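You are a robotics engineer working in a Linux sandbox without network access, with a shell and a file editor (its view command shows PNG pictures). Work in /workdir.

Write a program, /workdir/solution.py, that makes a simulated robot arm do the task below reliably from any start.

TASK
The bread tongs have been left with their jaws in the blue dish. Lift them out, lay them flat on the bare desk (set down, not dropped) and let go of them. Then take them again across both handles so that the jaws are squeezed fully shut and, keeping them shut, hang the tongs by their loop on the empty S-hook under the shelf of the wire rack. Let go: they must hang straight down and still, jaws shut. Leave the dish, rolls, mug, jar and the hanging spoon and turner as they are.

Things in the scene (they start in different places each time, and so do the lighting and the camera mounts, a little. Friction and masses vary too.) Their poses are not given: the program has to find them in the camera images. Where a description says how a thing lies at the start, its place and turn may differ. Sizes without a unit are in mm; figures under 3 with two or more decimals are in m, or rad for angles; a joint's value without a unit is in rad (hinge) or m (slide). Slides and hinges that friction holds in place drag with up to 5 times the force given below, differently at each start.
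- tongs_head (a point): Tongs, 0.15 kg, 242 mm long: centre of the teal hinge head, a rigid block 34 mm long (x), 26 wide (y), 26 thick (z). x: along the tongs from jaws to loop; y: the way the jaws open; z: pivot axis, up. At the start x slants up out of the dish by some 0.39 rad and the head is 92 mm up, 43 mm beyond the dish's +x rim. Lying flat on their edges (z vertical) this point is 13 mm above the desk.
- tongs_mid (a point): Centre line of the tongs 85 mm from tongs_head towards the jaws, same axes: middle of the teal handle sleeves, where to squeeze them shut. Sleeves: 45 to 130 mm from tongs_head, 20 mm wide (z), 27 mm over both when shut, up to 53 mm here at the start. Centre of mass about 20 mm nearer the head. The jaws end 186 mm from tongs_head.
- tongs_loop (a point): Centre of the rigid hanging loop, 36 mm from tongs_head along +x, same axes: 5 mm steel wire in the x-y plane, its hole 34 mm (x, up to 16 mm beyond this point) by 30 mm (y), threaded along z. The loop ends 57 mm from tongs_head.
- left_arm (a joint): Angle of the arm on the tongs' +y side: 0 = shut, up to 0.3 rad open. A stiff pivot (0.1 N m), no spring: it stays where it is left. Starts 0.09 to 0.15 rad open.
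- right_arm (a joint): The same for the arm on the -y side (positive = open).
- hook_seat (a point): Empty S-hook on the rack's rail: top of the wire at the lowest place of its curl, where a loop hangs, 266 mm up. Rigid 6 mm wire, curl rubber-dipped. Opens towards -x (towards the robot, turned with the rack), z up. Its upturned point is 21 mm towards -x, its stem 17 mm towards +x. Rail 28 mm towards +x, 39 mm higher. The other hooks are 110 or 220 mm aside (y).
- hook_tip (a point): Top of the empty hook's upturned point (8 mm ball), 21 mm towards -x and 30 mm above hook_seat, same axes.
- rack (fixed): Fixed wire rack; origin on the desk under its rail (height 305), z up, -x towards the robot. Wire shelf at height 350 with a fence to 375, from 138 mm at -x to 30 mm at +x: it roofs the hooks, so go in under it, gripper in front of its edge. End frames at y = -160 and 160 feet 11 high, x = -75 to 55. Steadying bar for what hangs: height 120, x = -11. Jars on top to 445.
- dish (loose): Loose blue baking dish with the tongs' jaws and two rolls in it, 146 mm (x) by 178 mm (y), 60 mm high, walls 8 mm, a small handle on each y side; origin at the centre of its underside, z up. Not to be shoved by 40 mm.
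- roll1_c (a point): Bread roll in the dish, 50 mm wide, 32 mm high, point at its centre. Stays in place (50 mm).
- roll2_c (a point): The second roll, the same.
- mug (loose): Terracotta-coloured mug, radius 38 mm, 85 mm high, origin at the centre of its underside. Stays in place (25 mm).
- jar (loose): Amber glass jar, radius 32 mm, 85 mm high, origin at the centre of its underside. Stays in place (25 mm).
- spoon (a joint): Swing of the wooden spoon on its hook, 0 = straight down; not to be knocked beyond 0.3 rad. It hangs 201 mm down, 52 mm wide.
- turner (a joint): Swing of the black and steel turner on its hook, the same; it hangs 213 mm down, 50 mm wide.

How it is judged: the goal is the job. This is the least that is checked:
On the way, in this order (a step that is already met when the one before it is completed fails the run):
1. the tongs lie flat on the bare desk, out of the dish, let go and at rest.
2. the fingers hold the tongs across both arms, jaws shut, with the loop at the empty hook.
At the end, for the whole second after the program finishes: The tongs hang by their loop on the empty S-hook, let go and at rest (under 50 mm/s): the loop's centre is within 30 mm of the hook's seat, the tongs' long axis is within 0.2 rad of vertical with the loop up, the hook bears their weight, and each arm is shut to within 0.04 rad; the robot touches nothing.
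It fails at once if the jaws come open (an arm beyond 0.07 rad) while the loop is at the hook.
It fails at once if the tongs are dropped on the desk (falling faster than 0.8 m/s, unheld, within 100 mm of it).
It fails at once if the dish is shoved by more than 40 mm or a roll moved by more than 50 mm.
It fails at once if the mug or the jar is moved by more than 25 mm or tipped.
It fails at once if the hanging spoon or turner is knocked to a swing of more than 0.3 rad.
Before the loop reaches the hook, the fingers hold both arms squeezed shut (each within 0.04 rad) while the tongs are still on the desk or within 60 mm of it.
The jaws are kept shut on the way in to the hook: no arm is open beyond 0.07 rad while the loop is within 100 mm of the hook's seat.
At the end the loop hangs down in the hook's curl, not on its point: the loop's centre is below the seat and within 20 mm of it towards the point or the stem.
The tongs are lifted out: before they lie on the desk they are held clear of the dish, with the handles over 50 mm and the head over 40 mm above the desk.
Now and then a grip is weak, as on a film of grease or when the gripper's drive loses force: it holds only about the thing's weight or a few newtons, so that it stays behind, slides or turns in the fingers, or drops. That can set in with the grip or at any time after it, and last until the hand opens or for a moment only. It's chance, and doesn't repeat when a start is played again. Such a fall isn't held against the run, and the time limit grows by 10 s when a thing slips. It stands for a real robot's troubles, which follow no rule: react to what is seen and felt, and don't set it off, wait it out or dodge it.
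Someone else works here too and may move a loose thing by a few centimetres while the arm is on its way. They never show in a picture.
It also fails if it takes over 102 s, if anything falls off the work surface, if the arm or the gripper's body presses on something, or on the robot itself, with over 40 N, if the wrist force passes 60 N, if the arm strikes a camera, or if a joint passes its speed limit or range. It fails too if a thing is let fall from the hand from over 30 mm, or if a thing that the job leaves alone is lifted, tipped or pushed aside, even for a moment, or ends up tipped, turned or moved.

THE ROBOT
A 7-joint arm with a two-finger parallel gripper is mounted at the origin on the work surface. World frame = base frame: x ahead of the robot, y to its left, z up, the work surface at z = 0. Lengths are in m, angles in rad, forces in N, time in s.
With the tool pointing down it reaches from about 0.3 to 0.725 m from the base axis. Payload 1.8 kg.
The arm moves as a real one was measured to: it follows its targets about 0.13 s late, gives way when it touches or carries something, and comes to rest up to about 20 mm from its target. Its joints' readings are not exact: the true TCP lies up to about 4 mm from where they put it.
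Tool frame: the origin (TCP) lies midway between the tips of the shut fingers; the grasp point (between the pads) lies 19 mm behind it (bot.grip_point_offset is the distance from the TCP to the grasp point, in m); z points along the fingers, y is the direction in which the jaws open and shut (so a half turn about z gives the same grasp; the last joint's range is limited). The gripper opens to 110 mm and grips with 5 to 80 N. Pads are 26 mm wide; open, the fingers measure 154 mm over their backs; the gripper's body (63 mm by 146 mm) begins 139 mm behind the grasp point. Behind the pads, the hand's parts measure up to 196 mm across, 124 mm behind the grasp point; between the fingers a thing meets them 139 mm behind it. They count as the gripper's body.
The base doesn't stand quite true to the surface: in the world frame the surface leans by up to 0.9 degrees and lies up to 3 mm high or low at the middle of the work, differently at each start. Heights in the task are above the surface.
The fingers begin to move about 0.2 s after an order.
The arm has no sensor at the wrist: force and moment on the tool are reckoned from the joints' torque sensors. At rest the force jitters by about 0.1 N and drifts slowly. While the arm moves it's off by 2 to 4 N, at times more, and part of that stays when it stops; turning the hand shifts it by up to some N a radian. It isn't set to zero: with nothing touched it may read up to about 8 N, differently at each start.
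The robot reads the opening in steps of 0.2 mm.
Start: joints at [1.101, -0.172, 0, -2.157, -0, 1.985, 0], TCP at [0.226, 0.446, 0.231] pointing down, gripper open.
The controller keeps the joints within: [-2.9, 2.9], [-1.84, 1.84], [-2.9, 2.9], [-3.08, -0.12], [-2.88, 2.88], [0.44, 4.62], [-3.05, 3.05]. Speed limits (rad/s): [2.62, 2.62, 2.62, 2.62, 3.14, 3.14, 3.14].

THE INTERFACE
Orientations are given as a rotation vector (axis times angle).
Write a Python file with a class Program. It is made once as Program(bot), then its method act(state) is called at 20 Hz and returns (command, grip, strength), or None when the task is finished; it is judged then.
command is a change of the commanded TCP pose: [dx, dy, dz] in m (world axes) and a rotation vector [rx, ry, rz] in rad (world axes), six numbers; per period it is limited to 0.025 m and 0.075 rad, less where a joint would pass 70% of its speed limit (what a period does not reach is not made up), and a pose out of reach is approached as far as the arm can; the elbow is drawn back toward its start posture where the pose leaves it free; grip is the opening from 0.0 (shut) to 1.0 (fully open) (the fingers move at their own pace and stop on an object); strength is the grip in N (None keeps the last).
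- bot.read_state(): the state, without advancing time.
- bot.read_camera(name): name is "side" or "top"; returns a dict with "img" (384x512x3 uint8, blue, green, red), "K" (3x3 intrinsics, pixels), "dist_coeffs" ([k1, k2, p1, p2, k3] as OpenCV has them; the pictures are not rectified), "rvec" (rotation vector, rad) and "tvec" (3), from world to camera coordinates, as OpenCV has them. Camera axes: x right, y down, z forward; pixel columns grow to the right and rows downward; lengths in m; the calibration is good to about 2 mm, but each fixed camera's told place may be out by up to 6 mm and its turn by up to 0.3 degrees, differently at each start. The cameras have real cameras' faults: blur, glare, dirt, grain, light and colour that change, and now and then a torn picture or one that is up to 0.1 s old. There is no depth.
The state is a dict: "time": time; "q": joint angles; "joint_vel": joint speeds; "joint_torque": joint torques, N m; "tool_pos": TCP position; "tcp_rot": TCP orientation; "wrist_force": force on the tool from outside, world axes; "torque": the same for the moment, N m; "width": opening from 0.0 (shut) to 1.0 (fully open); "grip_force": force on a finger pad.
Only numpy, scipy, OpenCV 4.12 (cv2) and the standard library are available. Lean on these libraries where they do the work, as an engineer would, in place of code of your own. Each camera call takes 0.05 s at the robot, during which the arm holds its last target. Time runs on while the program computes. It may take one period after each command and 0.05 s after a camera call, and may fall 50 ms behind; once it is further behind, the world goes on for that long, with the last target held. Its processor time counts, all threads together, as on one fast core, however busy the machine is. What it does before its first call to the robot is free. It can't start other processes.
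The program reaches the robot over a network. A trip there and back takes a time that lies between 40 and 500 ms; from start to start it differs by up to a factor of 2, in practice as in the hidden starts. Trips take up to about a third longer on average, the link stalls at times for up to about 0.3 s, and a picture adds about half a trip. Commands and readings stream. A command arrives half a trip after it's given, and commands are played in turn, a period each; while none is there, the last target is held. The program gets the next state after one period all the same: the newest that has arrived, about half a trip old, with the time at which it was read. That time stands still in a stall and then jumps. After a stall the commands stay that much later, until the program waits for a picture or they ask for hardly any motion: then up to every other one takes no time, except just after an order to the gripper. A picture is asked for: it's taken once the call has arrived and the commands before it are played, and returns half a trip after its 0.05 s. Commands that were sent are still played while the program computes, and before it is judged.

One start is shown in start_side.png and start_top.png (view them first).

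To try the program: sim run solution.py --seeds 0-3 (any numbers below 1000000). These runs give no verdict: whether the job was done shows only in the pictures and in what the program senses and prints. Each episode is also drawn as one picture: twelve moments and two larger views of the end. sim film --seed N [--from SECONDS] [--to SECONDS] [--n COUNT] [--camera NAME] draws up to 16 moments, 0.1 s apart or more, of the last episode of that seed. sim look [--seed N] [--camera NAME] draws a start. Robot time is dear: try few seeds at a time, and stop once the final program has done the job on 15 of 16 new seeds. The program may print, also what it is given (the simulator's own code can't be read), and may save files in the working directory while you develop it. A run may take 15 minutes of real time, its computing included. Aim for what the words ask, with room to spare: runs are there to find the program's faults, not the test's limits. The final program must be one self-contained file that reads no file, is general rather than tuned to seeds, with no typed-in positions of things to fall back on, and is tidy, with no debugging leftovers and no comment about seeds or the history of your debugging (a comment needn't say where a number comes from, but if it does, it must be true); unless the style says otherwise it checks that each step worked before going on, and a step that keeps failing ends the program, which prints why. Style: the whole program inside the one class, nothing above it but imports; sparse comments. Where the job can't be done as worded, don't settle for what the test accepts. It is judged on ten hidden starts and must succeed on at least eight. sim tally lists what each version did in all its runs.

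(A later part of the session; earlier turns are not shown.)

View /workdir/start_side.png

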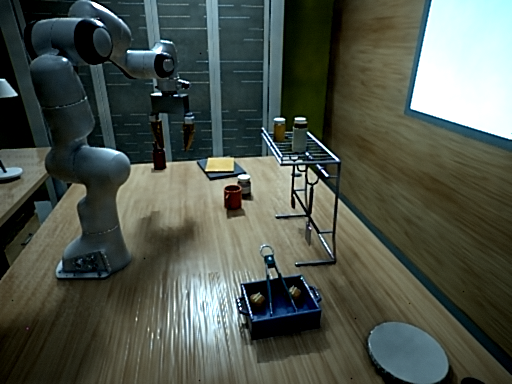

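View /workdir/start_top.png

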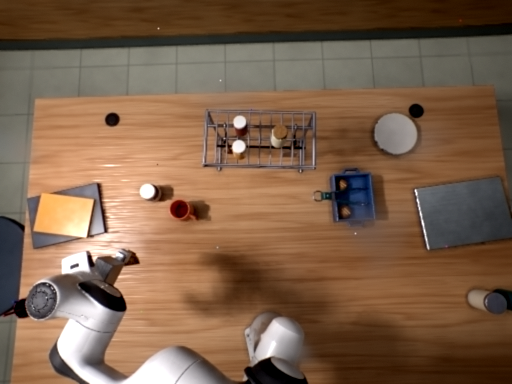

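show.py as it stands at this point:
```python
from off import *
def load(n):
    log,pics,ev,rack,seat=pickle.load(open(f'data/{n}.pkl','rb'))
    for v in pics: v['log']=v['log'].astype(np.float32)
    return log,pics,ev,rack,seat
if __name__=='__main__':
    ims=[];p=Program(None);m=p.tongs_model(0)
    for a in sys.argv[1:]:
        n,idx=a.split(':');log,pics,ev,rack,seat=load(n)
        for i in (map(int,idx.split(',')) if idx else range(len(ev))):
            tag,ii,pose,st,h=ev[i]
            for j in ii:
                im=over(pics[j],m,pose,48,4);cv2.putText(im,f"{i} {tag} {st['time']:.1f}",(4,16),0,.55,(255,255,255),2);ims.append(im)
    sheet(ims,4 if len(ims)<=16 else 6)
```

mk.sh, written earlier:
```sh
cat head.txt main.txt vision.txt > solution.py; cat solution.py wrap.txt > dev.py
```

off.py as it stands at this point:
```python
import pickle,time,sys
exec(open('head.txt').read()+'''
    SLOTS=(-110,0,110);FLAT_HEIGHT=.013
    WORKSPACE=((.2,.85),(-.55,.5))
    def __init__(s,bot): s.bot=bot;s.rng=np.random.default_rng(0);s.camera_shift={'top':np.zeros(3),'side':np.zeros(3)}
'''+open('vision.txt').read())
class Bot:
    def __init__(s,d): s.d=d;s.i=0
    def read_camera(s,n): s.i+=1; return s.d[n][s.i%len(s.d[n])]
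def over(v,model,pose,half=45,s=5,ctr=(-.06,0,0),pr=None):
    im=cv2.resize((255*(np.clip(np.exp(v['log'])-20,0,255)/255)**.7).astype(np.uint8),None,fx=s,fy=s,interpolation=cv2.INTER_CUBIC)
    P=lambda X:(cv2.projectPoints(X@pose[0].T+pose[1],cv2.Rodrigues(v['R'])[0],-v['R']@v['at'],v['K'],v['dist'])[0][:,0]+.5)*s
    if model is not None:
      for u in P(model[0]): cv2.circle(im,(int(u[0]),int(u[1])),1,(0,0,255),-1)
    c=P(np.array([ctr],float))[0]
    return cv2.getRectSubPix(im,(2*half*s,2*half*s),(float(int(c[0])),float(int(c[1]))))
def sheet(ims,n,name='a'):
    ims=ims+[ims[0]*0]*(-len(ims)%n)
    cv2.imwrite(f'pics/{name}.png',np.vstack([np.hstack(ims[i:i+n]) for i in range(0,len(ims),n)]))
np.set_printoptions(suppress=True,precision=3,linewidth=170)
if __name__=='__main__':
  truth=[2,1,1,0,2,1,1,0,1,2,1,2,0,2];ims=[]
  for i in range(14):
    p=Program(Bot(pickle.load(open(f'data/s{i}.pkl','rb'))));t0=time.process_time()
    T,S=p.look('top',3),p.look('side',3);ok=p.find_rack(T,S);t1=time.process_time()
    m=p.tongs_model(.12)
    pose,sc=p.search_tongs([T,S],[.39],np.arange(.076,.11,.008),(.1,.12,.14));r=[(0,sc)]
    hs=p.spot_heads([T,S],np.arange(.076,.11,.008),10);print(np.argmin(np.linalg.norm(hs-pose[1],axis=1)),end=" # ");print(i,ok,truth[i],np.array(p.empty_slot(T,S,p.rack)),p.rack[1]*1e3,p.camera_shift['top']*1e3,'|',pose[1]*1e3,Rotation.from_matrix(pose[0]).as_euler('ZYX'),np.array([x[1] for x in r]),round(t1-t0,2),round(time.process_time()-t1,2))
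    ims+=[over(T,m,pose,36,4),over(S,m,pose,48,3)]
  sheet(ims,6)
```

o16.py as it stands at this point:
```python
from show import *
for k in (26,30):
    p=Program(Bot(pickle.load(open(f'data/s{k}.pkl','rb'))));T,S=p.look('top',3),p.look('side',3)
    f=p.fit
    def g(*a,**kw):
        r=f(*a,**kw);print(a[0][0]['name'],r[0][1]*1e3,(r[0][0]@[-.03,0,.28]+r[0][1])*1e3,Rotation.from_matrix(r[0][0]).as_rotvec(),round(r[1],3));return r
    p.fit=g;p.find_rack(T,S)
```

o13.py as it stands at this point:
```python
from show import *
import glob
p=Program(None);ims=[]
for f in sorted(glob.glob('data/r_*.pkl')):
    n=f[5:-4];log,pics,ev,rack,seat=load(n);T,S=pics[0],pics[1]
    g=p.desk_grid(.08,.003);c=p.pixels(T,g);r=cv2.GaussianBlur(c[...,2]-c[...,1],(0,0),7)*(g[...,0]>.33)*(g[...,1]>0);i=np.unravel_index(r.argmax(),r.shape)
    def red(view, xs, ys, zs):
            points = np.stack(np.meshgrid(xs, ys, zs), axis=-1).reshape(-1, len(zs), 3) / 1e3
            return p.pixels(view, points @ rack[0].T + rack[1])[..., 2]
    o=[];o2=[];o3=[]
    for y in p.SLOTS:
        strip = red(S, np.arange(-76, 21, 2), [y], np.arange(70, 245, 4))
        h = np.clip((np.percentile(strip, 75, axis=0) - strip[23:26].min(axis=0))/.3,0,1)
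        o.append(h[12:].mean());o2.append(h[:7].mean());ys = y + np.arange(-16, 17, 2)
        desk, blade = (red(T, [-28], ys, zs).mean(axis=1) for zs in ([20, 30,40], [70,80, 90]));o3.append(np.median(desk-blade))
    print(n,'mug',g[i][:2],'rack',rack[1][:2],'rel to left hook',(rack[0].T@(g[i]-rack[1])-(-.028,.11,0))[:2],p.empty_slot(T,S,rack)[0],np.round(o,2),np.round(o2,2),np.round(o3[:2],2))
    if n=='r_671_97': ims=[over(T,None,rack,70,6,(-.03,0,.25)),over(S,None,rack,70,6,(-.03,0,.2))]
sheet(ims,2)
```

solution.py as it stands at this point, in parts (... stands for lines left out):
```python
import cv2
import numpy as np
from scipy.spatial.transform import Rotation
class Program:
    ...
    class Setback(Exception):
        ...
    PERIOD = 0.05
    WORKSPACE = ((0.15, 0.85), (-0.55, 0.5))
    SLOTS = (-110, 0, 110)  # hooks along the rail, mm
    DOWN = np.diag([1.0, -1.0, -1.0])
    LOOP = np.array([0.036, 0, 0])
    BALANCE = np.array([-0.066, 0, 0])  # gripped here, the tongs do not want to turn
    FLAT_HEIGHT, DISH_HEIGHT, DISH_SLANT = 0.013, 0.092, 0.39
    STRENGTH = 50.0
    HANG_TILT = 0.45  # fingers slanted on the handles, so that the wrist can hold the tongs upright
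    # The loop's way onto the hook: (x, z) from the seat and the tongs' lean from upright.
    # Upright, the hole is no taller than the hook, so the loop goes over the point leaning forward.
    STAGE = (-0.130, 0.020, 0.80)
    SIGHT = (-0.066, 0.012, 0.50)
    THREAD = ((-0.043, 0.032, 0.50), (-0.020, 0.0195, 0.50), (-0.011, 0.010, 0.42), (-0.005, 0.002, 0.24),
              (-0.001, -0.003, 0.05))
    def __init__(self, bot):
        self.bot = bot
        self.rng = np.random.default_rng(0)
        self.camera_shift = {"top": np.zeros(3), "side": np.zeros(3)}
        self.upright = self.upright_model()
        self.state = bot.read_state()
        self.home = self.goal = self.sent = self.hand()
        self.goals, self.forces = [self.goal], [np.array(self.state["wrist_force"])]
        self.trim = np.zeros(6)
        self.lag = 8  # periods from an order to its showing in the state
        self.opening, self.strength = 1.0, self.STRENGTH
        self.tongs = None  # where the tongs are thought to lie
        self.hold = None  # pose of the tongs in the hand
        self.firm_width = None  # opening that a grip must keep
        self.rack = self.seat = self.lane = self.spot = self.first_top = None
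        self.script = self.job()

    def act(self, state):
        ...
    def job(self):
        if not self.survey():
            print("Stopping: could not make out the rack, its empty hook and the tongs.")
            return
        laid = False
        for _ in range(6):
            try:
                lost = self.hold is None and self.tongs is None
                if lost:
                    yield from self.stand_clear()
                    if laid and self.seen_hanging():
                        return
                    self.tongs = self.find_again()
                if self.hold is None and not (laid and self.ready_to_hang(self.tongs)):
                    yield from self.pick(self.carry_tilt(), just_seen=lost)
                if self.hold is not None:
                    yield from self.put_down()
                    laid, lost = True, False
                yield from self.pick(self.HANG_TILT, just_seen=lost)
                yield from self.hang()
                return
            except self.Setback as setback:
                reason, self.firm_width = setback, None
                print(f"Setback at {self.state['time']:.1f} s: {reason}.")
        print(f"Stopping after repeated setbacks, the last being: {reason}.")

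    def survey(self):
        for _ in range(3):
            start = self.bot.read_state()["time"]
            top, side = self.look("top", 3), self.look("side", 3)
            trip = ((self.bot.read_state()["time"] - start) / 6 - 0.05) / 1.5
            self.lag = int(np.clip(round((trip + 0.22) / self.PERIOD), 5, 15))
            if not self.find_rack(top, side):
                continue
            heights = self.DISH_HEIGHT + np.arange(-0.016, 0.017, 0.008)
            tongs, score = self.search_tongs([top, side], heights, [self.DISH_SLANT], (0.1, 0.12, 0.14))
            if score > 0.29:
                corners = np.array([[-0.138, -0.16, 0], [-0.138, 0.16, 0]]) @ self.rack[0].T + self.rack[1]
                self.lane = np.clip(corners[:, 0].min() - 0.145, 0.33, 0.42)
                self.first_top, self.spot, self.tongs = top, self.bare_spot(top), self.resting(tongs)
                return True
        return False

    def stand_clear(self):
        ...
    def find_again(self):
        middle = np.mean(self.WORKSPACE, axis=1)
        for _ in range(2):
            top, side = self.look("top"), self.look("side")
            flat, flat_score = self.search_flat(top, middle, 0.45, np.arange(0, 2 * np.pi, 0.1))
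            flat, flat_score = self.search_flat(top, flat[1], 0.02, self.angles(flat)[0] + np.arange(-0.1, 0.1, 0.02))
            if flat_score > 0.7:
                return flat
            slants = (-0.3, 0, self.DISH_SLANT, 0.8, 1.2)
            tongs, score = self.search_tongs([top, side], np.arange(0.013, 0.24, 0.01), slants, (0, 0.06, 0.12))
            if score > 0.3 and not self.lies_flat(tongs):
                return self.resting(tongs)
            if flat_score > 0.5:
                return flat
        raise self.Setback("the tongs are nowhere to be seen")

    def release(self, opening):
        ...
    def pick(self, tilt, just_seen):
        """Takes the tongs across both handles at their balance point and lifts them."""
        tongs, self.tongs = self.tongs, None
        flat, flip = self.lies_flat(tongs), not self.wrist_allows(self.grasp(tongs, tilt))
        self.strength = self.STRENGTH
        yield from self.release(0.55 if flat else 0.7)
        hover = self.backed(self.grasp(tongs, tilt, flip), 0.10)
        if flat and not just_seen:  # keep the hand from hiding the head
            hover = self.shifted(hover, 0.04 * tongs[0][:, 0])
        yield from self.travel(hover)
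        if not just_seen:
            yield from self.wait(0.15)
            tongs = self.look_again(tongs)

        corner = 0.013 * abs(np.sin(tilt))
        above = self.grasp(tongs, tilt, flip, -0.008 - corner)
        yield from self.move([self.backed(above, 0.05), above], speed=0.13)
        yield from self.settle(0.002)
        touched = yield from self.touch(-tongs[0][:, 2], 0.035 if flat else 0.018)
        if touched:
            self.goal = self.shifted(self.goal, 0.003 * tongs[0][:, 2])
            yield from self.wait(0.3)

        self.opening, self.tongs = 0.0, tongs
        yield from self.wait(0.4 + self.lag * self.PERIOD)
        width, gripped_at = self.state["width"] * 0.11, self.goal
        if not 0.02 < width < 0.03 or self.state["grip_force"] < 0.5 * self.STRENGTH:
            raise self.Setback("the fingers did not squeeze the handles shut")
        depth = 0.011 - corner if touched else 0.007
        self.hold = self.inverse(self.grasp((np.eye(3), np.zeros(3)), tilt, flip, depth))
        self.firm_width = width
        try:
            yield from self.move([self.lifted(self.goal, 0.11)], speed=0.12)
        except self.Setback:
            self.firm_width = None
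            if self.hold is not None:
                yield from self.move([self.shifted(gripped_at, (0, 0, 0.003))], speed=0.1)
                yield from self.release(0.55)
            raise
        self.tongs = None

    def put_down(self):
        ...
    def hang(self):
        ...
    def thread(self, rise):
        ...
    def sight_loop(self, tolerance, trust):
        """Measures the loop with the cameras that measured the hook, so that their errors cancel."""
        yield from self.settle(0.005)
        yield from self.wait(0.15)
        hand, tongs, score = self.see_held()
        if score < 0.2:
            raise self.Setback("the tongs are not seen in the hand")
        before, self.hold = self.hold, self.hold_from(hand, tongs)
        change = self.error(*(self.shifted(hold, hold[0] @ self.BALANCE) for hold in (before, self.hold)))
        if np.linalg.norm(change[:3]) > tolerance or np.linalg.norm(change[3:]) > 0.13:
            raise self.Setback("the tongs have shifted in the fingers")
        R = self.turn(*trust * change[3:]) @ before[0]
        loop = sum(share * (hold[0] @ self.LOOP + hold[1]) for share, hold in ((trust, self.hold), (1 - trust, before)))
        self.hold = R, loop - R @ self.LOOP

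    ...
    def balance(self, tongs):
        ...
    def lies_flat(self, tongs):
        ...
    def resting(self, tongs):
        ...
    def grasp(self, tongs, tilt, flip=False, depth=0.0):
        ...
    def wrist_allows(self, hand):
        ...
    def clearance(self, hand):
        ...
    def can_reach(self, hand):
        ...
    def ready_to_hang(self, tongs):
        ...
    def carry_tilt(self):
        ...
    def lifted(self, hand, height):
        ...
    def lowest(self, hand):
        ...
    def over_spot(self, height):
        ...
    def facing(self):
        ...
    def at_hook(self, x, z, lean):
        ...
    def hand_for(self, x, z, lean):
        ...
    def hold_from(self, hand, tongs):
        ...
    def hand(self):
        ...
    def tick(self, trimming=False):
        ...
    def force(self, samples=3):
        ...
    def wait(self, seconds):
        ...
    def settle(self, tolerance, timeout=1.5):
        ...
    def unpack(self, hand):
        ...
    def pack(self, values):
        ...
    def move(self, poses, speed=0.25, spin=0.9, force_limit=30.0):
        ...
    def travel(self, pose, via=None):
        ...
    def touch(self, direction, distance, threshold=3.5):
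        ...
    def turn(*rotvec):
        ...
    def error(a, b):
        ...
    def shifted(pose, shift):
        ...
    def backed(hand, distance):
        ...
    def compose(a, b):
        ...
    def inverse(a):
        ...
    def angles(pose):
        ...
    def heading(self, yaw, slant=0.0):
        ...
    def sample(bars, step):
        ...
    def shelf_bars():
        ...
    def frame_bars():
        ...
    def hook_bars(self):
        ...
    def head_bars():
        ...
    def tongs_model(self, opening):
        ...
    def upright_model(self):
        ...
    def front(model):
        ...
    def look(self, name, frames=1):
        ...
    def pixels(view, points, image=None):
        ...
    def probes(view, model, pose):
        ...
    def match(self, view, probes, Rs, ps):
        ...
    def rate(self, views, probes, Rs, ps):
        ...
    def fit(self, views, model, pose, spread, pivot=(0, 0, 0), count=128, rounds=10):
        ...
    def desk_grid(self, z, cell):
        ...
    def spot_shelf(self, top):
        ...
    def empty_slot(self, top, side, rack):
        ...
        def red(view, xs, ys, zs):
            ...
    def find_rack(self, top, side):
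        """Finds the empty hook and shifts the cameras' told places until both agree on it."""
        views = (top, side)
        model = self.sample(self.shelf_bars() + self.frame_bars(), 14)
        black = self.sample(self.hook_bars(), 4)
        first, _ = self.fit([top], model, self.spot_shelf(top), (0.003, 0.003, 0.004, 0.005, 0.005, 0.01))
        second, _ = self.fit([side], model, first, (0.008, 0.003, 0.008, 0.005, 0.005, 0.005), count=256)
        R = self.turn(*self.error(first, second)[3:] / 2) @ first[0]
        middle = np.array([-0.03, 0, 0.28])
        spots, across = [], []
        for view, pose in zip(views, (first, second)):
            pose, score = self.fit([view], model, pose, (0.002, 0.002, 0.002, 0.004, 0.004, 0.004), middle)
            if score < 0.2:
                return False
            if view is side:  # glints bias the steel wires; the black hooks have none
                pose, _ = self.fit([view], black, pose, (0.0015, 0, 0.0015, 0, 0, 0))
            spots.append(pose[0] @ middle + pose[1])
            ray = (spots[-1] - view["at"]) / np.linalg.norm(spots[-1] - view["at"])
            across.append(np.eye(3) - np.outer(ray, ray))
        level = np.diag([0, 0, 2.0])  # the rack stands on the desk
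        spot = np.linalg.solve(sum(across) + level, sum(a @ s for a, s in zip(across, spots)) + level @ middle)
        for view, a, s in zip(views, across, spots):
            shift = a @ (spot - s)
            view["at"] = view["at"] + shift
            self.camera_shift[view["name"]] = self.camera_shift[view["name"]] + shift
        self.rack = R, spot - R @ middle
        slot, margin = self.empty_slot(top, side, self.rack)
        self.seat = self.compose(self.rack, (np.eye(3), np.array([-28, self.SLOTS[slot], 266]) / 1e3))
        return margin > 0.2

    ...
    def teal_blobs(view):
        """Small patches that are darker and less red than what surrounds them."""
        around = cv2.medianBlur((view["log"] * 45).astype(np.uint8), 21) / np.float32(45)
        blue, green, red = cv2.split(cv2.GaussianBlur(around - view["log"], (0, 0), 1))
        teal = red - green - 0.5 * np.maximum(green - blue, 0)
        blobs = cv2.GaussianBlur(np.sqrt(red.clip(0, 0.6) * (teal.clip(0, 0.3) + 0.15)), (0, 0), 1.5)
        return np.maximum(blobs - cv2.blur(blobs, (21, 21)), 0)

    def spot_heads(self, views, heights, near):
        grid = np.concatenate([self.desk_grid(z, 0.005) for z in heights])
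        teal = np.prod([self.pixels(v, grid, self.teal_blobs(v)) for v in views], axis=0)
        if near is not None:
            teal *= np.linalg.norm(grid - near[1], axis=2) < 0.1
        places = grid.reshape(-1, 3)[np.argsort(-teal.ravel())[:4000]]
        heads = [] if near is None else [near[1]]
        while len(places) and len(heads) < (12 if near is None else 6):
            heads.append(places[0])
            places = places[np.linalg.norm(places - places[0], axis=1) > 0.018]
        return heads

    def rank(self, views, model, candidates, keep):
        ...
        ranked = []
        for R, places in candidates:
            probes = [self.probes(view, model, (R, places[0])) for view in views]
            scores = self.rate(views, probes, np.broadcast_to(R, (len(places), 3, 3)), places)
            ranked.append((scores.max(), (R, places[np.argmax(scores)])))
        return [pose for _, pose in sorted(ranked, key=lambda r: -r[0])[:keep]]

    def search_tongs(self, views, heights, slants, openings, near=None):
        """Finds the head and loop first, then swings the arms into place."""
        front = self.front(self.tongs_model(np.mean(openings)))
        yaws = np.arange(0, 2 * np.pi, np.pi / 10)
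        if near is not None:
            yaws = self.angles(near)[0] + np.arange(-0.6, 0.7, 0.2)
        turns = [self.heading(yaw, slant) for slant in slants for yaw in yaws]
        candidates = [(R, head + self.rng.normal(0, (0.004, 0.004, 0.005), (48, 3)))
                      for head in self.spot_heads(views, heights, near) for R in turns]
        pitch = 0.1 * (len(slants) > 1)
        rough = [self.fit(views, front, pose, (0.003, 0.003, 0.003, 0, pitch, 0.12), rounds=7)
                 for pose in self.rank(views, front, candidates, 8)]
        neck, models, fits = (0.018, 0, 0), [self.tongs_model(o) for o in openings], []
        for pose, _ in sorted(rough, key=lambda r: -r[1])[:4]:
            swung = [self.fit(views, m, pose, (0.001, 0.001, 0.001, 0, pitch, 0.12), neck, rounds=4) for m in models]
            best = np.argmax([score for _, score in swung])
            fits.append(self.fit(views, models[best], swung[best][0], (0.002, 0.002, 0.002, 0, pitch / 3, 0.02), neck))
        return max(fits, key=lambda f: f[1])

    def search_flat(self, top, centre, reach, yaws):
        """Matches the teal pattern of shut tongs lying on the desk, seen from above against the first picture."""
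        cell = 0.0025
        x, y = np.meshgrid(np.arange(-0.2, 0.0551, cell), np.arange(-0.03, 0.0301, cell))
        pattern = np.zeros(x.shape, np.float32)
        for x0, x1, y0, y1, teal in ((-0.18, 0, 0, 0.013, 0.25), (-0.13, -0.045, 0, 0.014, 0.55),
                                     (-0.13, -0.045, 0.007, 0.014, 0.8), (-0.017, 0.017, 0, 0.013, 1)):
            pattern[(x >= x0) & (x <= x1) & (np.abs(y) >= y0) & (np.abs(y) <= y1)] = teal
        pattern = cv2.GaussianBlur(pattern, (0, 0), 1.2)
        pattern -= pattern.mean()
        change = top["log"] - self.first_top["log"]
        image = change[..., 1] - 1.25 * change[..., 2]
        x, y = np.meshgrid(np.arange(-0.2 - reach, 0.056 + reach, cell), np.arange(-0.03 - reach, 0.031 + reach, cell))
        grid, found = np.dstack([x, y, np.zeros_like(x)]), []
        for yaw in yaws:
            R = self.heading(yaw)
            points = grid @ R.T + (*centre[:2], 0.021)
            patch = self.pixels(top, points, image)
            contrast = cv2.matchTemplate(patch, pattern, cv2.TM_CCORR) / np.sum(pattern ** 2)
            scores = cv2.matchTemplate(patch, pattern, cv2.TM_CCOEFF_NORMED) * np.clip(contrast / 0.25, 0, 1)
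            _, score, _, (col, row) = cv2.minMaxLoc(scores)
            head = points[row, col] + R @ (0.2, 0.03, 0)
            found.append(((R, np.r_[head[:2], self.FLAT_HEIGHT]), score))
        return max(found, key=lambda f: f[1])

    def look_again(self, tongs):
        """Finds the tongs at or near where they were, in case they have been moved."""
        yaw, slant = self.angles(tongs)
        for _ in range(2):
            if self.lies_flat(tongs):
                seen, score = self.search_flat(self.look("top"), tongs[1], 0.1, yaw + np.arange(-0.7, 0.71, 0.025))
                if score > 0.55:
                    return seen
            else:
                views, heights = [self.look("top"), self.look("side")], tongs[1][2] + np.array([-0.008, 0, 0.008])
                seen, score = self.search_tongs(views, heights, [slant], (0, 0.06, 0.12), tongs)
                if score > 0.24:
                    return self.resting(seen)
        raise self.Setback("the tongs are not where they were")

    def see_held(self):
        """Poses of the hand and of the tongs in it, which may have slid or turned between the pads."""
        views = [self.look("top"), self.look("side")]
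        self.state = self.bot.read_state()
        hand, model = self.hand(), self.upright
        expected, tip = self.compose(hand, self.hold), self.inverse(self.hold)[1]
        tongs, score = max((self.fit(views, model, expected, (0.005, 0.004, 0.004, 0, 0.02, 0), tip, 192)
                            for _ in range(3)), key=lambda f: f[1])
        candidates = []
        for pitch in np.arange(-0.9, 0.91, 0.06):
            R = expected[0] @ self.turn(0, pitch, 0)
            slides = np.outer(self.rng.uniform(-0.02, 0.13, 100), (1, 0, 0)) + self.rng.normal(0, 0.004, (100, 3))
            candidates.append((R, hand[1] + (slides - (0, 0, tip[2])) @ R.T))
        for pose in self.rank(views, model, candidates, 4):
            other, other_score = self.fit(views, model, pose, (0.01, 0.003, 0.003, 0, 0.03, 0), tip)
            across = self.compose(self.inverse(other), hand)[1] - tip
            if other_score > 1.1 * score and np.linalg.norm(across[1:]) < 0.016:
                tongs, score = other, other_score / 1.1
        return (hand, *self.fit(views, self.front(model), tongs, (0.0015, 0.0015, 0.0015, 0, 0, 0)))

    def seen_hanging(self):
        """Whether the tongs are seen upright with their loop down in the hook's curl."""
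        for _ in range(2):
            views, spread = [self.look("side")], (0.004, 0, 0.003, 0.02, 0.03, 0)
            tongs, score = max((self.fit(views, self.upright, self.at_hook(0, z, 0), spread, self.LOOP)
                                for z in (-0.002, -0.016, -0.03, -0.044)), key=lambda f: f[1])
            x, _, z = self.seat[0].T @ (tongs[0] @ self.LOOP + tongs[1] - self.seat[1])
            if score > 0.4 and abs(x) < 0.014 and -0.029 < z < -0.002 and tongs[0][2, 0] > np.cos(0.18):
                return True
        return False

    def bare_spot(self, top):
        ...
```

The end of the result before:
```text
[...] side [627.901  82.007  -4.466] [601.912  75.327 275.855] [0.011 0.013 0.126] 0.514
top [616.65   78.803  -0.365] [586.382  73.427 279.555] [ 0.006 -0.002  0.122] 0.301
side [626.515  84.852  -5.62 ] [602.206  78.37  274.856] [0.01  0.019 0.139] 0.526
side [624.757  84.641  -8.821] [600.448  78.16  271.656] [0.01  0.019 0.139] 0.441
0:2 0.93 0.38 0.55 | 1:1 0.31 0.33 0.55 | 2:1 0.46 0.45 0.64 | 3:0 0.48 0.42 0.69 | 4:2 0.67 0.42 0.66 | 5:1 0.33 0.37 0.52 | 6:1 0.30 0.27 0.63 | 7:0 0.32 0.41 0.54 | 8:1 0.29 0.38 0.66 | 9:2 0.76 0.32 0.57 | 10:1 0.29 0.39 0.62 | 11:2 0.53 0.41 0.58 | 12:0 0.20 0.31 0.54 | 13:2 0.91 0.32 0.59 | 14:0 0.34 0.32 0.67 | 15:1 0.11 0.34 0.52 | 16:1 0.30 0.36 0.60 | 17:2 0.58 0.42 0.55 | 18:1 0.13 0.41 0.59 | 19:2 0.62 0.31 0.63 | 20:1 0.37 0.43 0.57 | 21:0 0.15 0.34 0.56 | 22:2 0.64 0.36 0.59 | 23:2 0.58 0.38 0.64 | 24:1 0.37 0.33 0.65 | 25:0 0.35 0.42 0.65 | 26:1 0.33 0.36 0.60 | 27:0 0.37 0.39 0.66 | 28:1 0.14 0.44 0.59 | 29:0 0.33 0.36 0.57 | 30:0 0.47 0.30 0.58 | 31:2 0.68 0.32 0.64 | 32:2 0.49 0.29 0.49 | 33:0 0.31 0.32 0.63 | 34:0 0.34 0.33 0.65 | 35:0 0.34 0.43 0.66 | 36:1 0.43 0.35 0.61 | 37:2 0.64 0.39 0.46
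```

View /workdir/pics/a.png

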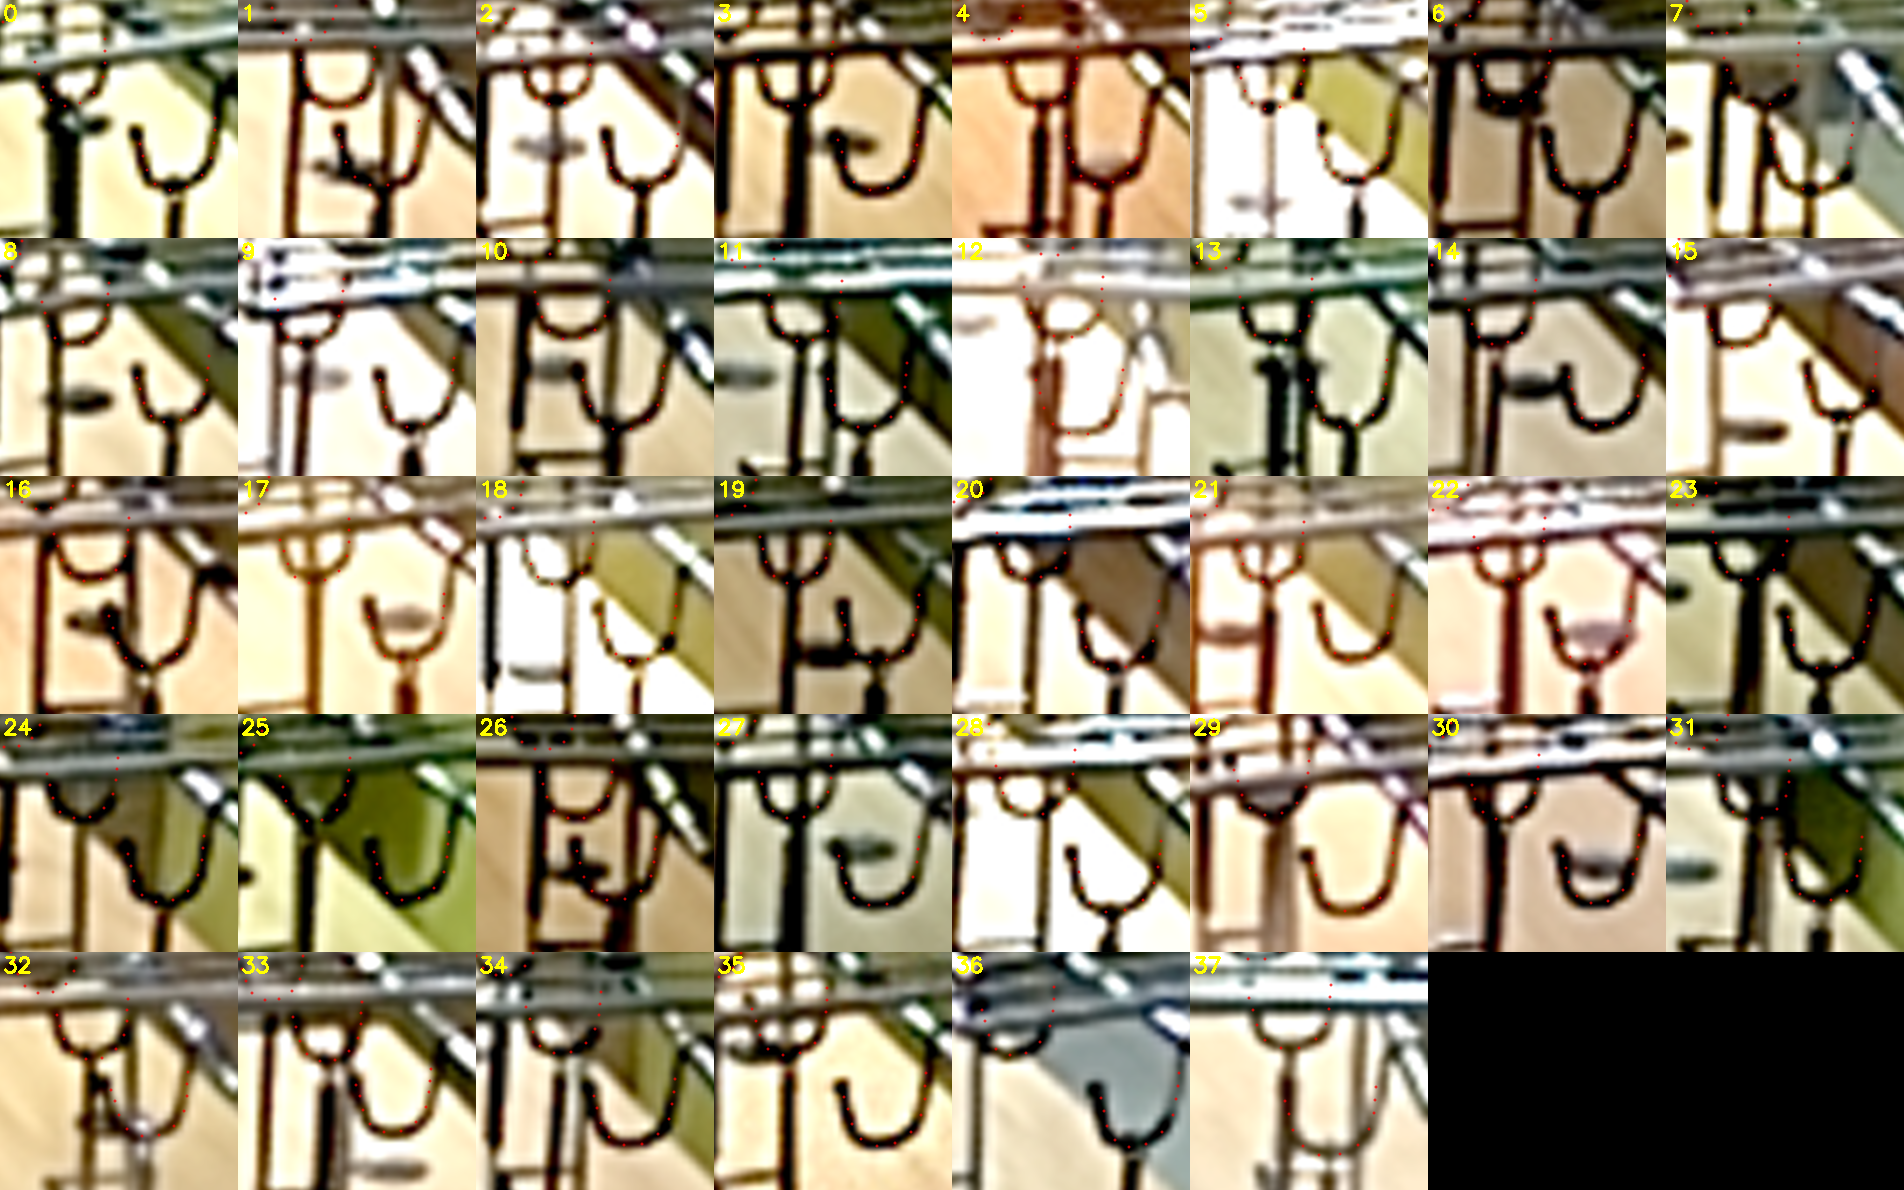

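```bash
cd /workdir; python3 - <<'E'
s=open('vision.txt').read()
a=s.index("    def spot_heads");b=s.index("    def rank")
s=s[:a]+'''    def spot_heads(self, views, heights, weight, count):
        """Likely places of the teal head; weight rates world points."""
        grid = np.concatenate([self.desk_grid(z, 0.005) for z in heights])
        teal = weight(grid) * np.prod([self.pixels(v, grid, self.teal_blobs(v)) for v in views], axis=0)
        places, heads = grid.reshape(-1, 3)[np.argsort(-teal.ravel())[:3000]], []
        while len(places) and len(heads) < count:
            heads.append(places[0])
            places = places[np.linalg.norm(places - places[0], axis=1) > 0.018]
        return heads

'''+s[b:]
a=s.index("    def search_tongs");b=s.index("        pitch = 0.1 *")
s=s[:a]+'''    def search_tongs(self, views, guesses, slants, openings):
        """Tries guesses of head place and yaw: fits the head and loop first, then swings the arms into place."""
        front = self.front(self.tongs_model(np.mean(openings)))
        candidates = [(self.heading(yaw, slant), head + self.rng.normal(0, (0.004, 0.004, 0.005), (64, 3)))
                      for head, yaw in guesses for slant in slants]
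'''+s[b:]
s=s.replace('''    def search_flat''','''    def search_dish(self, views, openings):
        """Looks for tongs that stick out of the blue dish."""
        grid = self.desk_grid(0.04, 0.005)
        blue, _, red = cv2.split(self.pixels(views[0], grid))
        blueness = blue - red - np.median(blue - red)
        dish = grid[blueness > 0.5 * cv2.blur(blueness, (25, 25)).max()]
        centre = grid.reshape(-1, 3)[np.argmax(cv2.blur(blueness, (31, 31)))]
        for _ in range(3):
            centre = dish[np.linalg.norm(dish - centre, axis=1) < 0.125].mean(axis=0)
        heads = self.spot_heads(views, self.DISH_HEIGHT + np.arange(-0.016, 0.017, 0.008),
                                lambda p: np.abs(np.linalg.norm((p - centre)[..., :2], axis=2) - 0.115) < 0.03, 8)
        guesses = [(head, np.arctan2(*(head - centre)[1::-1]) + turn) for head in heads
                   for turn in np.arange(-0.45, 0.46, 0.15)]
        return self.search_tongs(views, guesses, [self.DISH_SLANT], openings)

    def search_anywhere(self, views):
        """Looks for tongs propped at any slant, wherever the top picture has changed."""
        change = views[0]["log"] - self.first_top["log"]
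        change = cv2.GaussianBlur(np.abs(change - np.median(change, axis=(0, 1))).max(axis=2), (0, 0), 1.5)
        heads = self.spot_heads(views, np.arange(0.013, 0.24, 0.01),
                                lambda p: self.pixels(views[0], p, change).clip(0, 0.4), 8)
        guesses = itertools.product(heads, np.arange(0, 2 * np.pi, np.pi / 10))
        return self.search_tongs(views, guesses, (-0.3, 0, self.DISH_SLANT, 0.8, 1.2), self.ANY_OPENING)

    def search_flat''')
a=s.index("                views, heights = [self.look");b=s.index("                    return self.resting(seen)")
s=s[:a]+'''                views = [self.look("top"), self.look("side")]
                heads = self.spot_heads(views, tongs[1][2] + np.array([-0.008, 0, 0.008]),
                                        lambda p: np.linalg.norm(p - tongs[1], axis=2) < 0.1, 5)
                guesses = itertools.product([tongs[1]] + heads, yaw + np.arange(-0.6, 0.7, 0.2))
                seen, score = self.search_tongs(views, guesses, [slant], self.ANY_OPENING)
                if score > 0.6 * self.tongs_clarity:
'''+s[b:]
s=s.replace("contrast / 0.25","contrast / 0.15").replace("if score > 0.4 and abs(x)","if score > 0.7 * self.side_clarity and abs(x)")
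s=s.replace("        self.rack = R, spot - R @ middle\n","        self.rack, self.side_clarity = (R, spot - R @ middle), side_score\n")
open('vision.txt','w').write(s)
s=open('main.txt').read()
s=s.replace('''            heights = self.DISH_HEIGHT + np.arange(-0.016, 0.017, 0.008)
            tongs, score = self.search_tongs([top, side], heights, [self.DISH_SLANT], (0.1, 0.12, 0.14))
            if score > 0.29:''','''            tongs, self.tongs_clarity = self.search_dish([top, side], (0.1, 0.12, 0.14))
            if self.tongs_clarity > 0.2:''')
a=s.index("            slants = (-0.3");b=s.index("            if flat_score > 0.5")
s=s[:a]+'''            tongs, score = max(self.search_dish([top, side], self.ANY_OPENING), self.search_anywhere([top, side]),
                               key=lambda found: found[1])
            if score > 0.7 * self.tongs_clarity and not self.lies_flat(tongs):
                return self.resting(tongs)
'''+s[b:]
s=s.replace("    STRENGTH = 50.0\n","    ANY_OPENING = (0, 0.06, 0.12)\n    STRENGTH = 50.0\n").replace("if score < 0.2:","if score < 0.15:")
s=s.replace("        self.script = self.job()","        self.tongs_clarity = self.side_clarity = None  # how well things show in this light\n        self.script = self.job()")
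s=s.replace('''        self.opening, self.tongs = 0.0, tongs
''','''        self.opening = 0.0
''').replace('''        if not 0.02 < width < 0.03 or''','''        if width < 0.02:
            raise self.Setback("the fingers missed the handles")
        self.tongs = tongs
        if width > 0.03 or''')
open('main.txt','w').write(s)
s=open('off.py').read()
s=s.replace("FLAT_HEIGHT=.013","FLAT_HEIGHT=.013;DISH_HEIGHT=.092;DISH_SLANT=.39;ANY_OPENING=(0,.06,.12)")
open('off.py','w').write(s)
E
sh mk.sh
cat > o18.py <<'E'
from show import *
import glob
ims=[];M=[]
for k in range(38):
    p=Program(Bot(pickle.load(open(f'data/s{k}.pkl','rb'))));T,S=p.look('top',3),p.look('side',3);p.find_rack(T,S);t=time.process_time()
    pose,sc=p.search_dish([T,S],(.1,.12,.14));M.append(f'{k}: {sc:.2f} z{pose[1][2]*1e3:.0f}')
    im=over(S,p.tongs_model(.12),pose,40,3,(-.04,0,0));cv2.putText(im,str(k),(3,20),0,.7,(0,255,255),2);ims.append(im)
print(' | '.join(M),time.process_time()-t);sheet(ims,8)
for f in sorted(glob.glob('data/r_*.pkl')):
    log,pics,ev,rack,seat=load(f[5:-4])
    for tag,ii,pose,st,h in [e for e in ev if e[0]=='flat'][:1]:
        c=pics[ii[0]]['log']-pics[0]['log'];c=c[...,1]-1.25*c[...,2]
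        v=p.pixels(pics[ii[0]],np.array([[[0,.005,.008],[0,.03,0],[0,-.03,0]]])@pose[0].T+pose[1],c)[0];print(round(float(v[0]-v[1:].mean()),2),end=' ')
E
OMP_NUM_THREADS=1 python3 o18.py
```

View /workdir/pics/a.png

```text
0: 0.41 z87 | 1: 0.45 z87 | 2: 0.49 z85 | 3: 0.44 z90 | 4: 0.36 z91 | 5: 0.43 z84 | 6: 0.44 z94 | 7: 0.48 z87 | 8: 0.40 z91 | 9: 0.44 z91 | 10: 0.45 z95 | 11: 0.40 z83 | 12: 0.39 z90 | 13: 0.40 z89 | 14: 0.44 z86 | 15: 0.49 z86 | 16: 0.37 z92 | 17: 0.47 z86 | 18: 0.42 z89 | 19: 0.44 z98 | 20: 0.39 z85 | 21: 0.44 z88 | 22: 0.43 z99 | 23: 0.44 z88 | 24: 0.41 z85 | 25: 0.38 z94 | 26: 0.42 z87 | 27: 0.38 z87 | 28: 0.35 z95 | 29: 0.43 z89 | 30: 0.30 z85 | 31: 0.41 z86 | 32: 0.45 z85 | 33: 0.40 z86 | 34: 0.44 z90 | 35: 0.34 z93 | 36: 0.47 z94 | 37: 0.32 z88 0.31376777599999883
0.8 0.79 0.47 0.74 0.82 0.67 0.32 0.76 0.68 0.98 0.87 0.8 1.04 0.81 0.71
```

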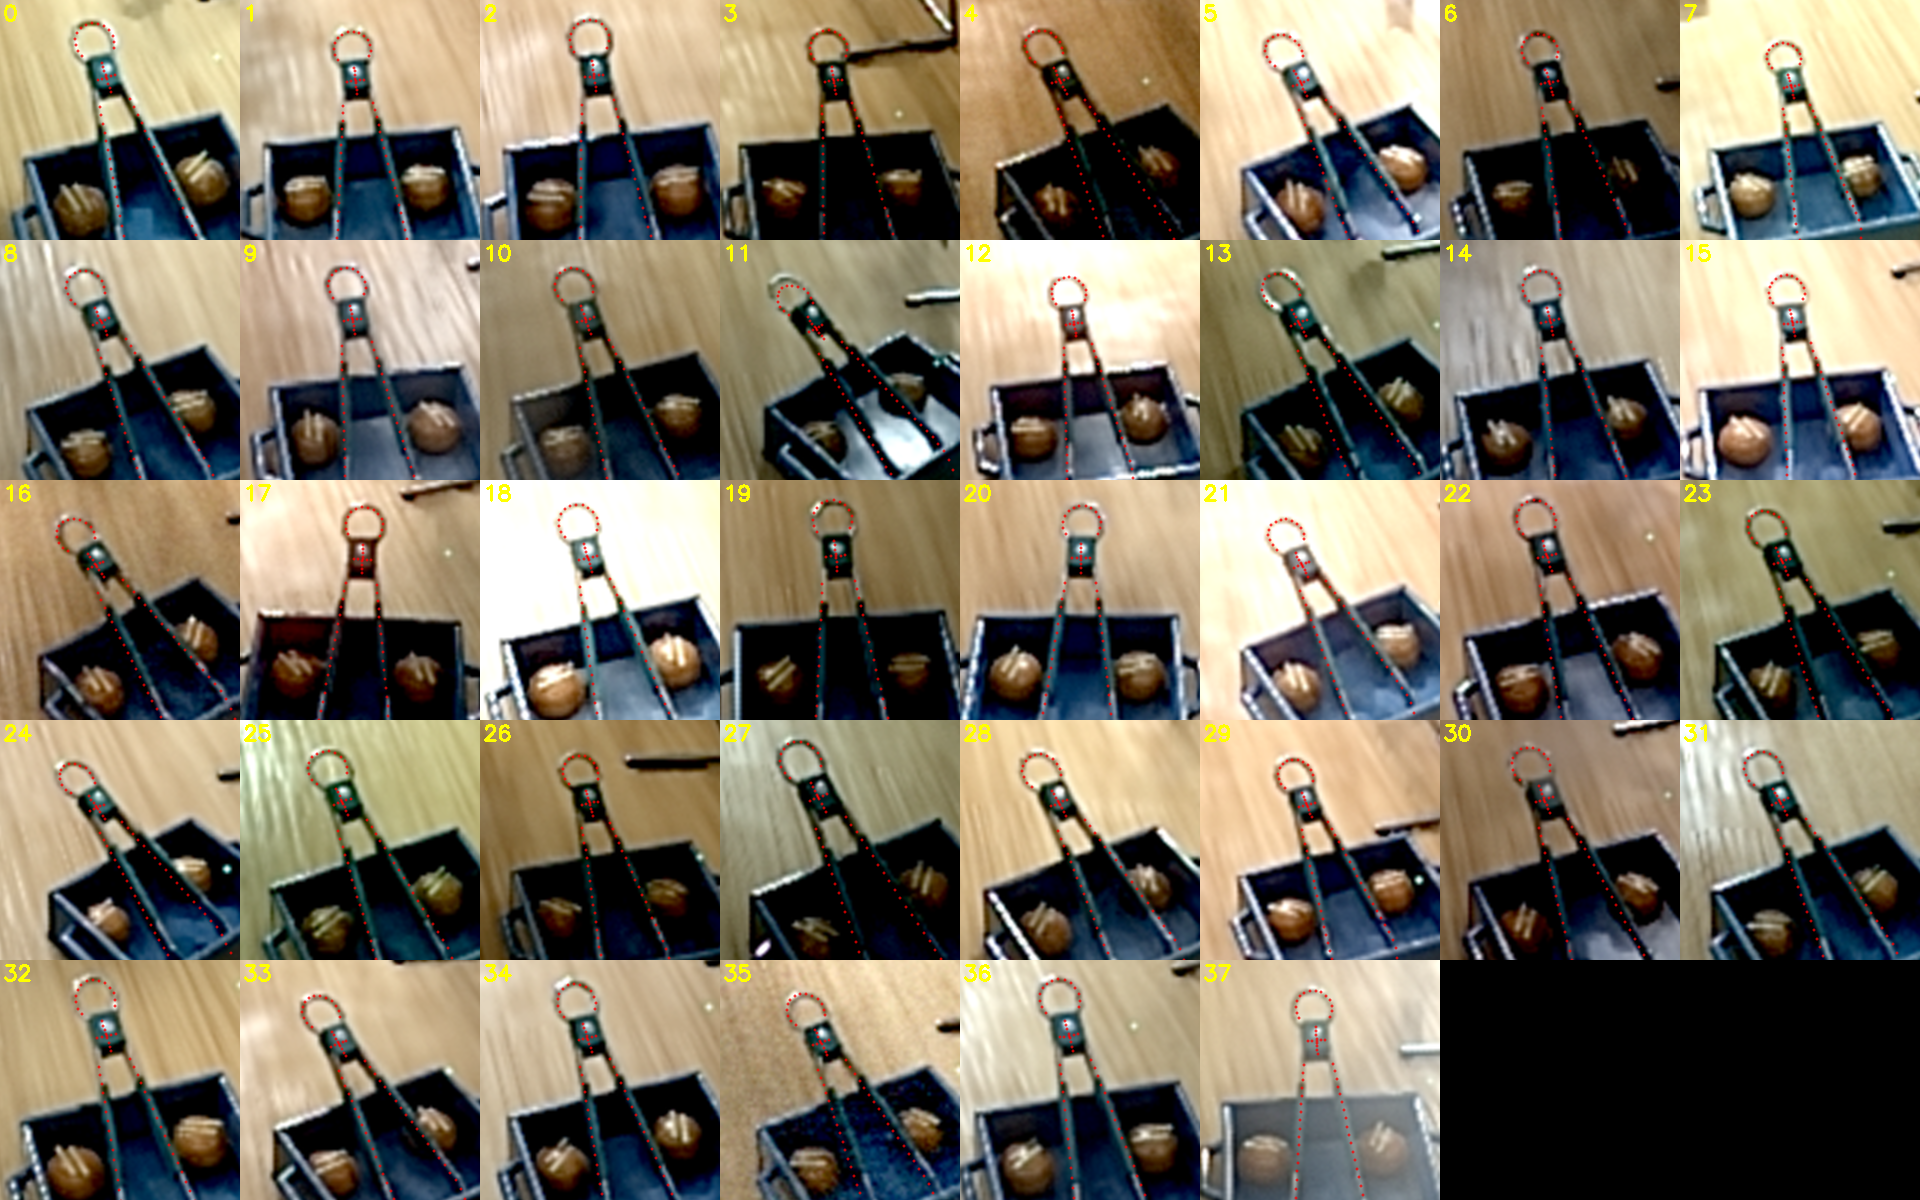

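```bash
cd /workdir; python3 - <<'E'
s=open('main.txt').read()
s=s.replace('''                    if laid and self.seen_hanging():
                        return
''','''                    if laid and self.seen_hanging():
                        break
''').replace('''                yield from self.hang()
                return
''','''                yield from self.hang()
                break
''').replace('''        print(f"Stopping after repeated setbacks, the last being: {reason}.")
''','''        else:
            print(f"Stopping after repeated setbacks, the last being: {reason}.")
            return
        print("Done: the tongs are seen hanging on the hook.")
''')
open('main.txt','w').write(s)
E
sh mk.sh
t(){ (cat dev.py; sed "s/@@/$1/" drop.txt) > t_$1.py; sim run t_$1.py --seeds $2; }
t swing 22 > l1 & t point 24 > l2; wait; cat l1 l2
```

```text
seed 22: ran (85.23 s, 2.27 s of it while the program computed)
  peaks (forces smoothed over 0.04 s; joint_speed as a share of its limit): {'wrist_N': 6.11, 'joint_speed': 0.53}
  printed:
      0.0 search [ 438.38  -205.442   94.406] [ 1.672 -0.377] 0.48
      0.0 seat [0.67  0.012 0.266] yaw 0.03 slot 1 0.38 lag 7 spot [0.41  0.066 0.013]
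      6.0 search [ 437.163 -204.208   95.588] [ 1.678 -0.39 ] 0.43
     10.8 touch False after 18.0 z 60.8 
     18.7 touch True after 18.4 z 8.1 
     21.6 flat [414.489  58.377  13.   ] 1.55 0.76
     26.8 touch True after 25.5 z 1.6 
     30.8 TEST DROP
    Setback at 31.1 s: the grip gave way.
    Setback at 31.7 s: the tongs slipped out of the fingers.
     34.9 hanging False 2 [ -6.7   0.  -43.5] 0.37 tilt 0.011
     34.9 flat [563.848 -27.153  13.   ] 0.50 0.86
     34.9 flat [562.563 -25.009  13.   ] 0.54 0.88
     43.5 touch True after 26.3 z -1.1 
     52.3 touch True after 22.8 z 1.4 
     55.4 flat [414.614  63.376  13.   ] 1.55 0.76
     60.4 touch True after 25.7 z 1.7 
     66.3 held dloop [ 3.5 -4.3 12.7] rot [-0.     0.029 -0.   ] 0.49
     69.9 held dloop [ 0.8 -2.7  1.7] rot [ 0.    -0.007 -0.   ] 0.49
     76.6 thread True at ball y,c [-0.5  6. ] max|y| 3.4 maxF 2.2
     79.0 touch True after 10.0 z 131.5 [  0.3   0.5 -15.2]
     79.3 hanging True 1 [  3.9  -0.  -15.7] 0.69 tilt 0.016
     83.6 hanging True 1 [  2.2  -0.  -13.7] 0.72 tilt 0.025
    Done: the tongs are seen hanging on the hook.
     83.6 END |q| [1.1  0.72 1.12 2.83 0.69 4.15 2.67] file r_670_12
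seed 22 drawn, picture: /workdir/pics/film_60_22.png
1 run
seed 24: ran (50.07 s, 1.66 s of it while the program computed)
  peaks (forces smoothed over 0.04 s; joint_speed as a share of its limit): {'wrist_N': 10.57, 'joint_speed': 0.62}
  printed:
      0.0 search [ 381.478 -292.694   80.794] [ 1.61  -0.386] 0.40
      0.0 seat [0.592 0.176 0.263] yaw 0.11 slot 2 0.69 lag 8 spot [ 0.335 -0.044  0.013]
      6.9 search [ 381.411 -293.384   80.832] [ 1.607 -0.383] 0.32
     12.2 touch False after 18.6 z 52.7 
     20.4 touch True after 21.9 z 2.4 
     23.3 flat [337.956 -44.062  13.   ] 1.55 0.88
     29.0 touch True after 27.2 z -0.6 
     35.8 held dloop [-7.4  2.2  1.9] rot [-0.    -0.014 -0.   ] 0.43
     39.1 held dloop [ 4.2 -0.2 -0.7] rot [ 0.     0.024 -0.   ] 0.55
     44.1 TEST DROP
    At the hook the tongs slipped out of the fingers; looking whether they hang.
     48.3 hanging True 1 [ -5.9   0.7 -15.4] 0.61 tilt 0.036
    Done: the tongs are seen hanging on the hook.
     48.3 END |q| [1.1  0.88 1.31 2.88 0.88 3.35 2.79] file r_591_175
seed 24 drawn, picture: /workdir/pics/film_61_24.png
1 run
```

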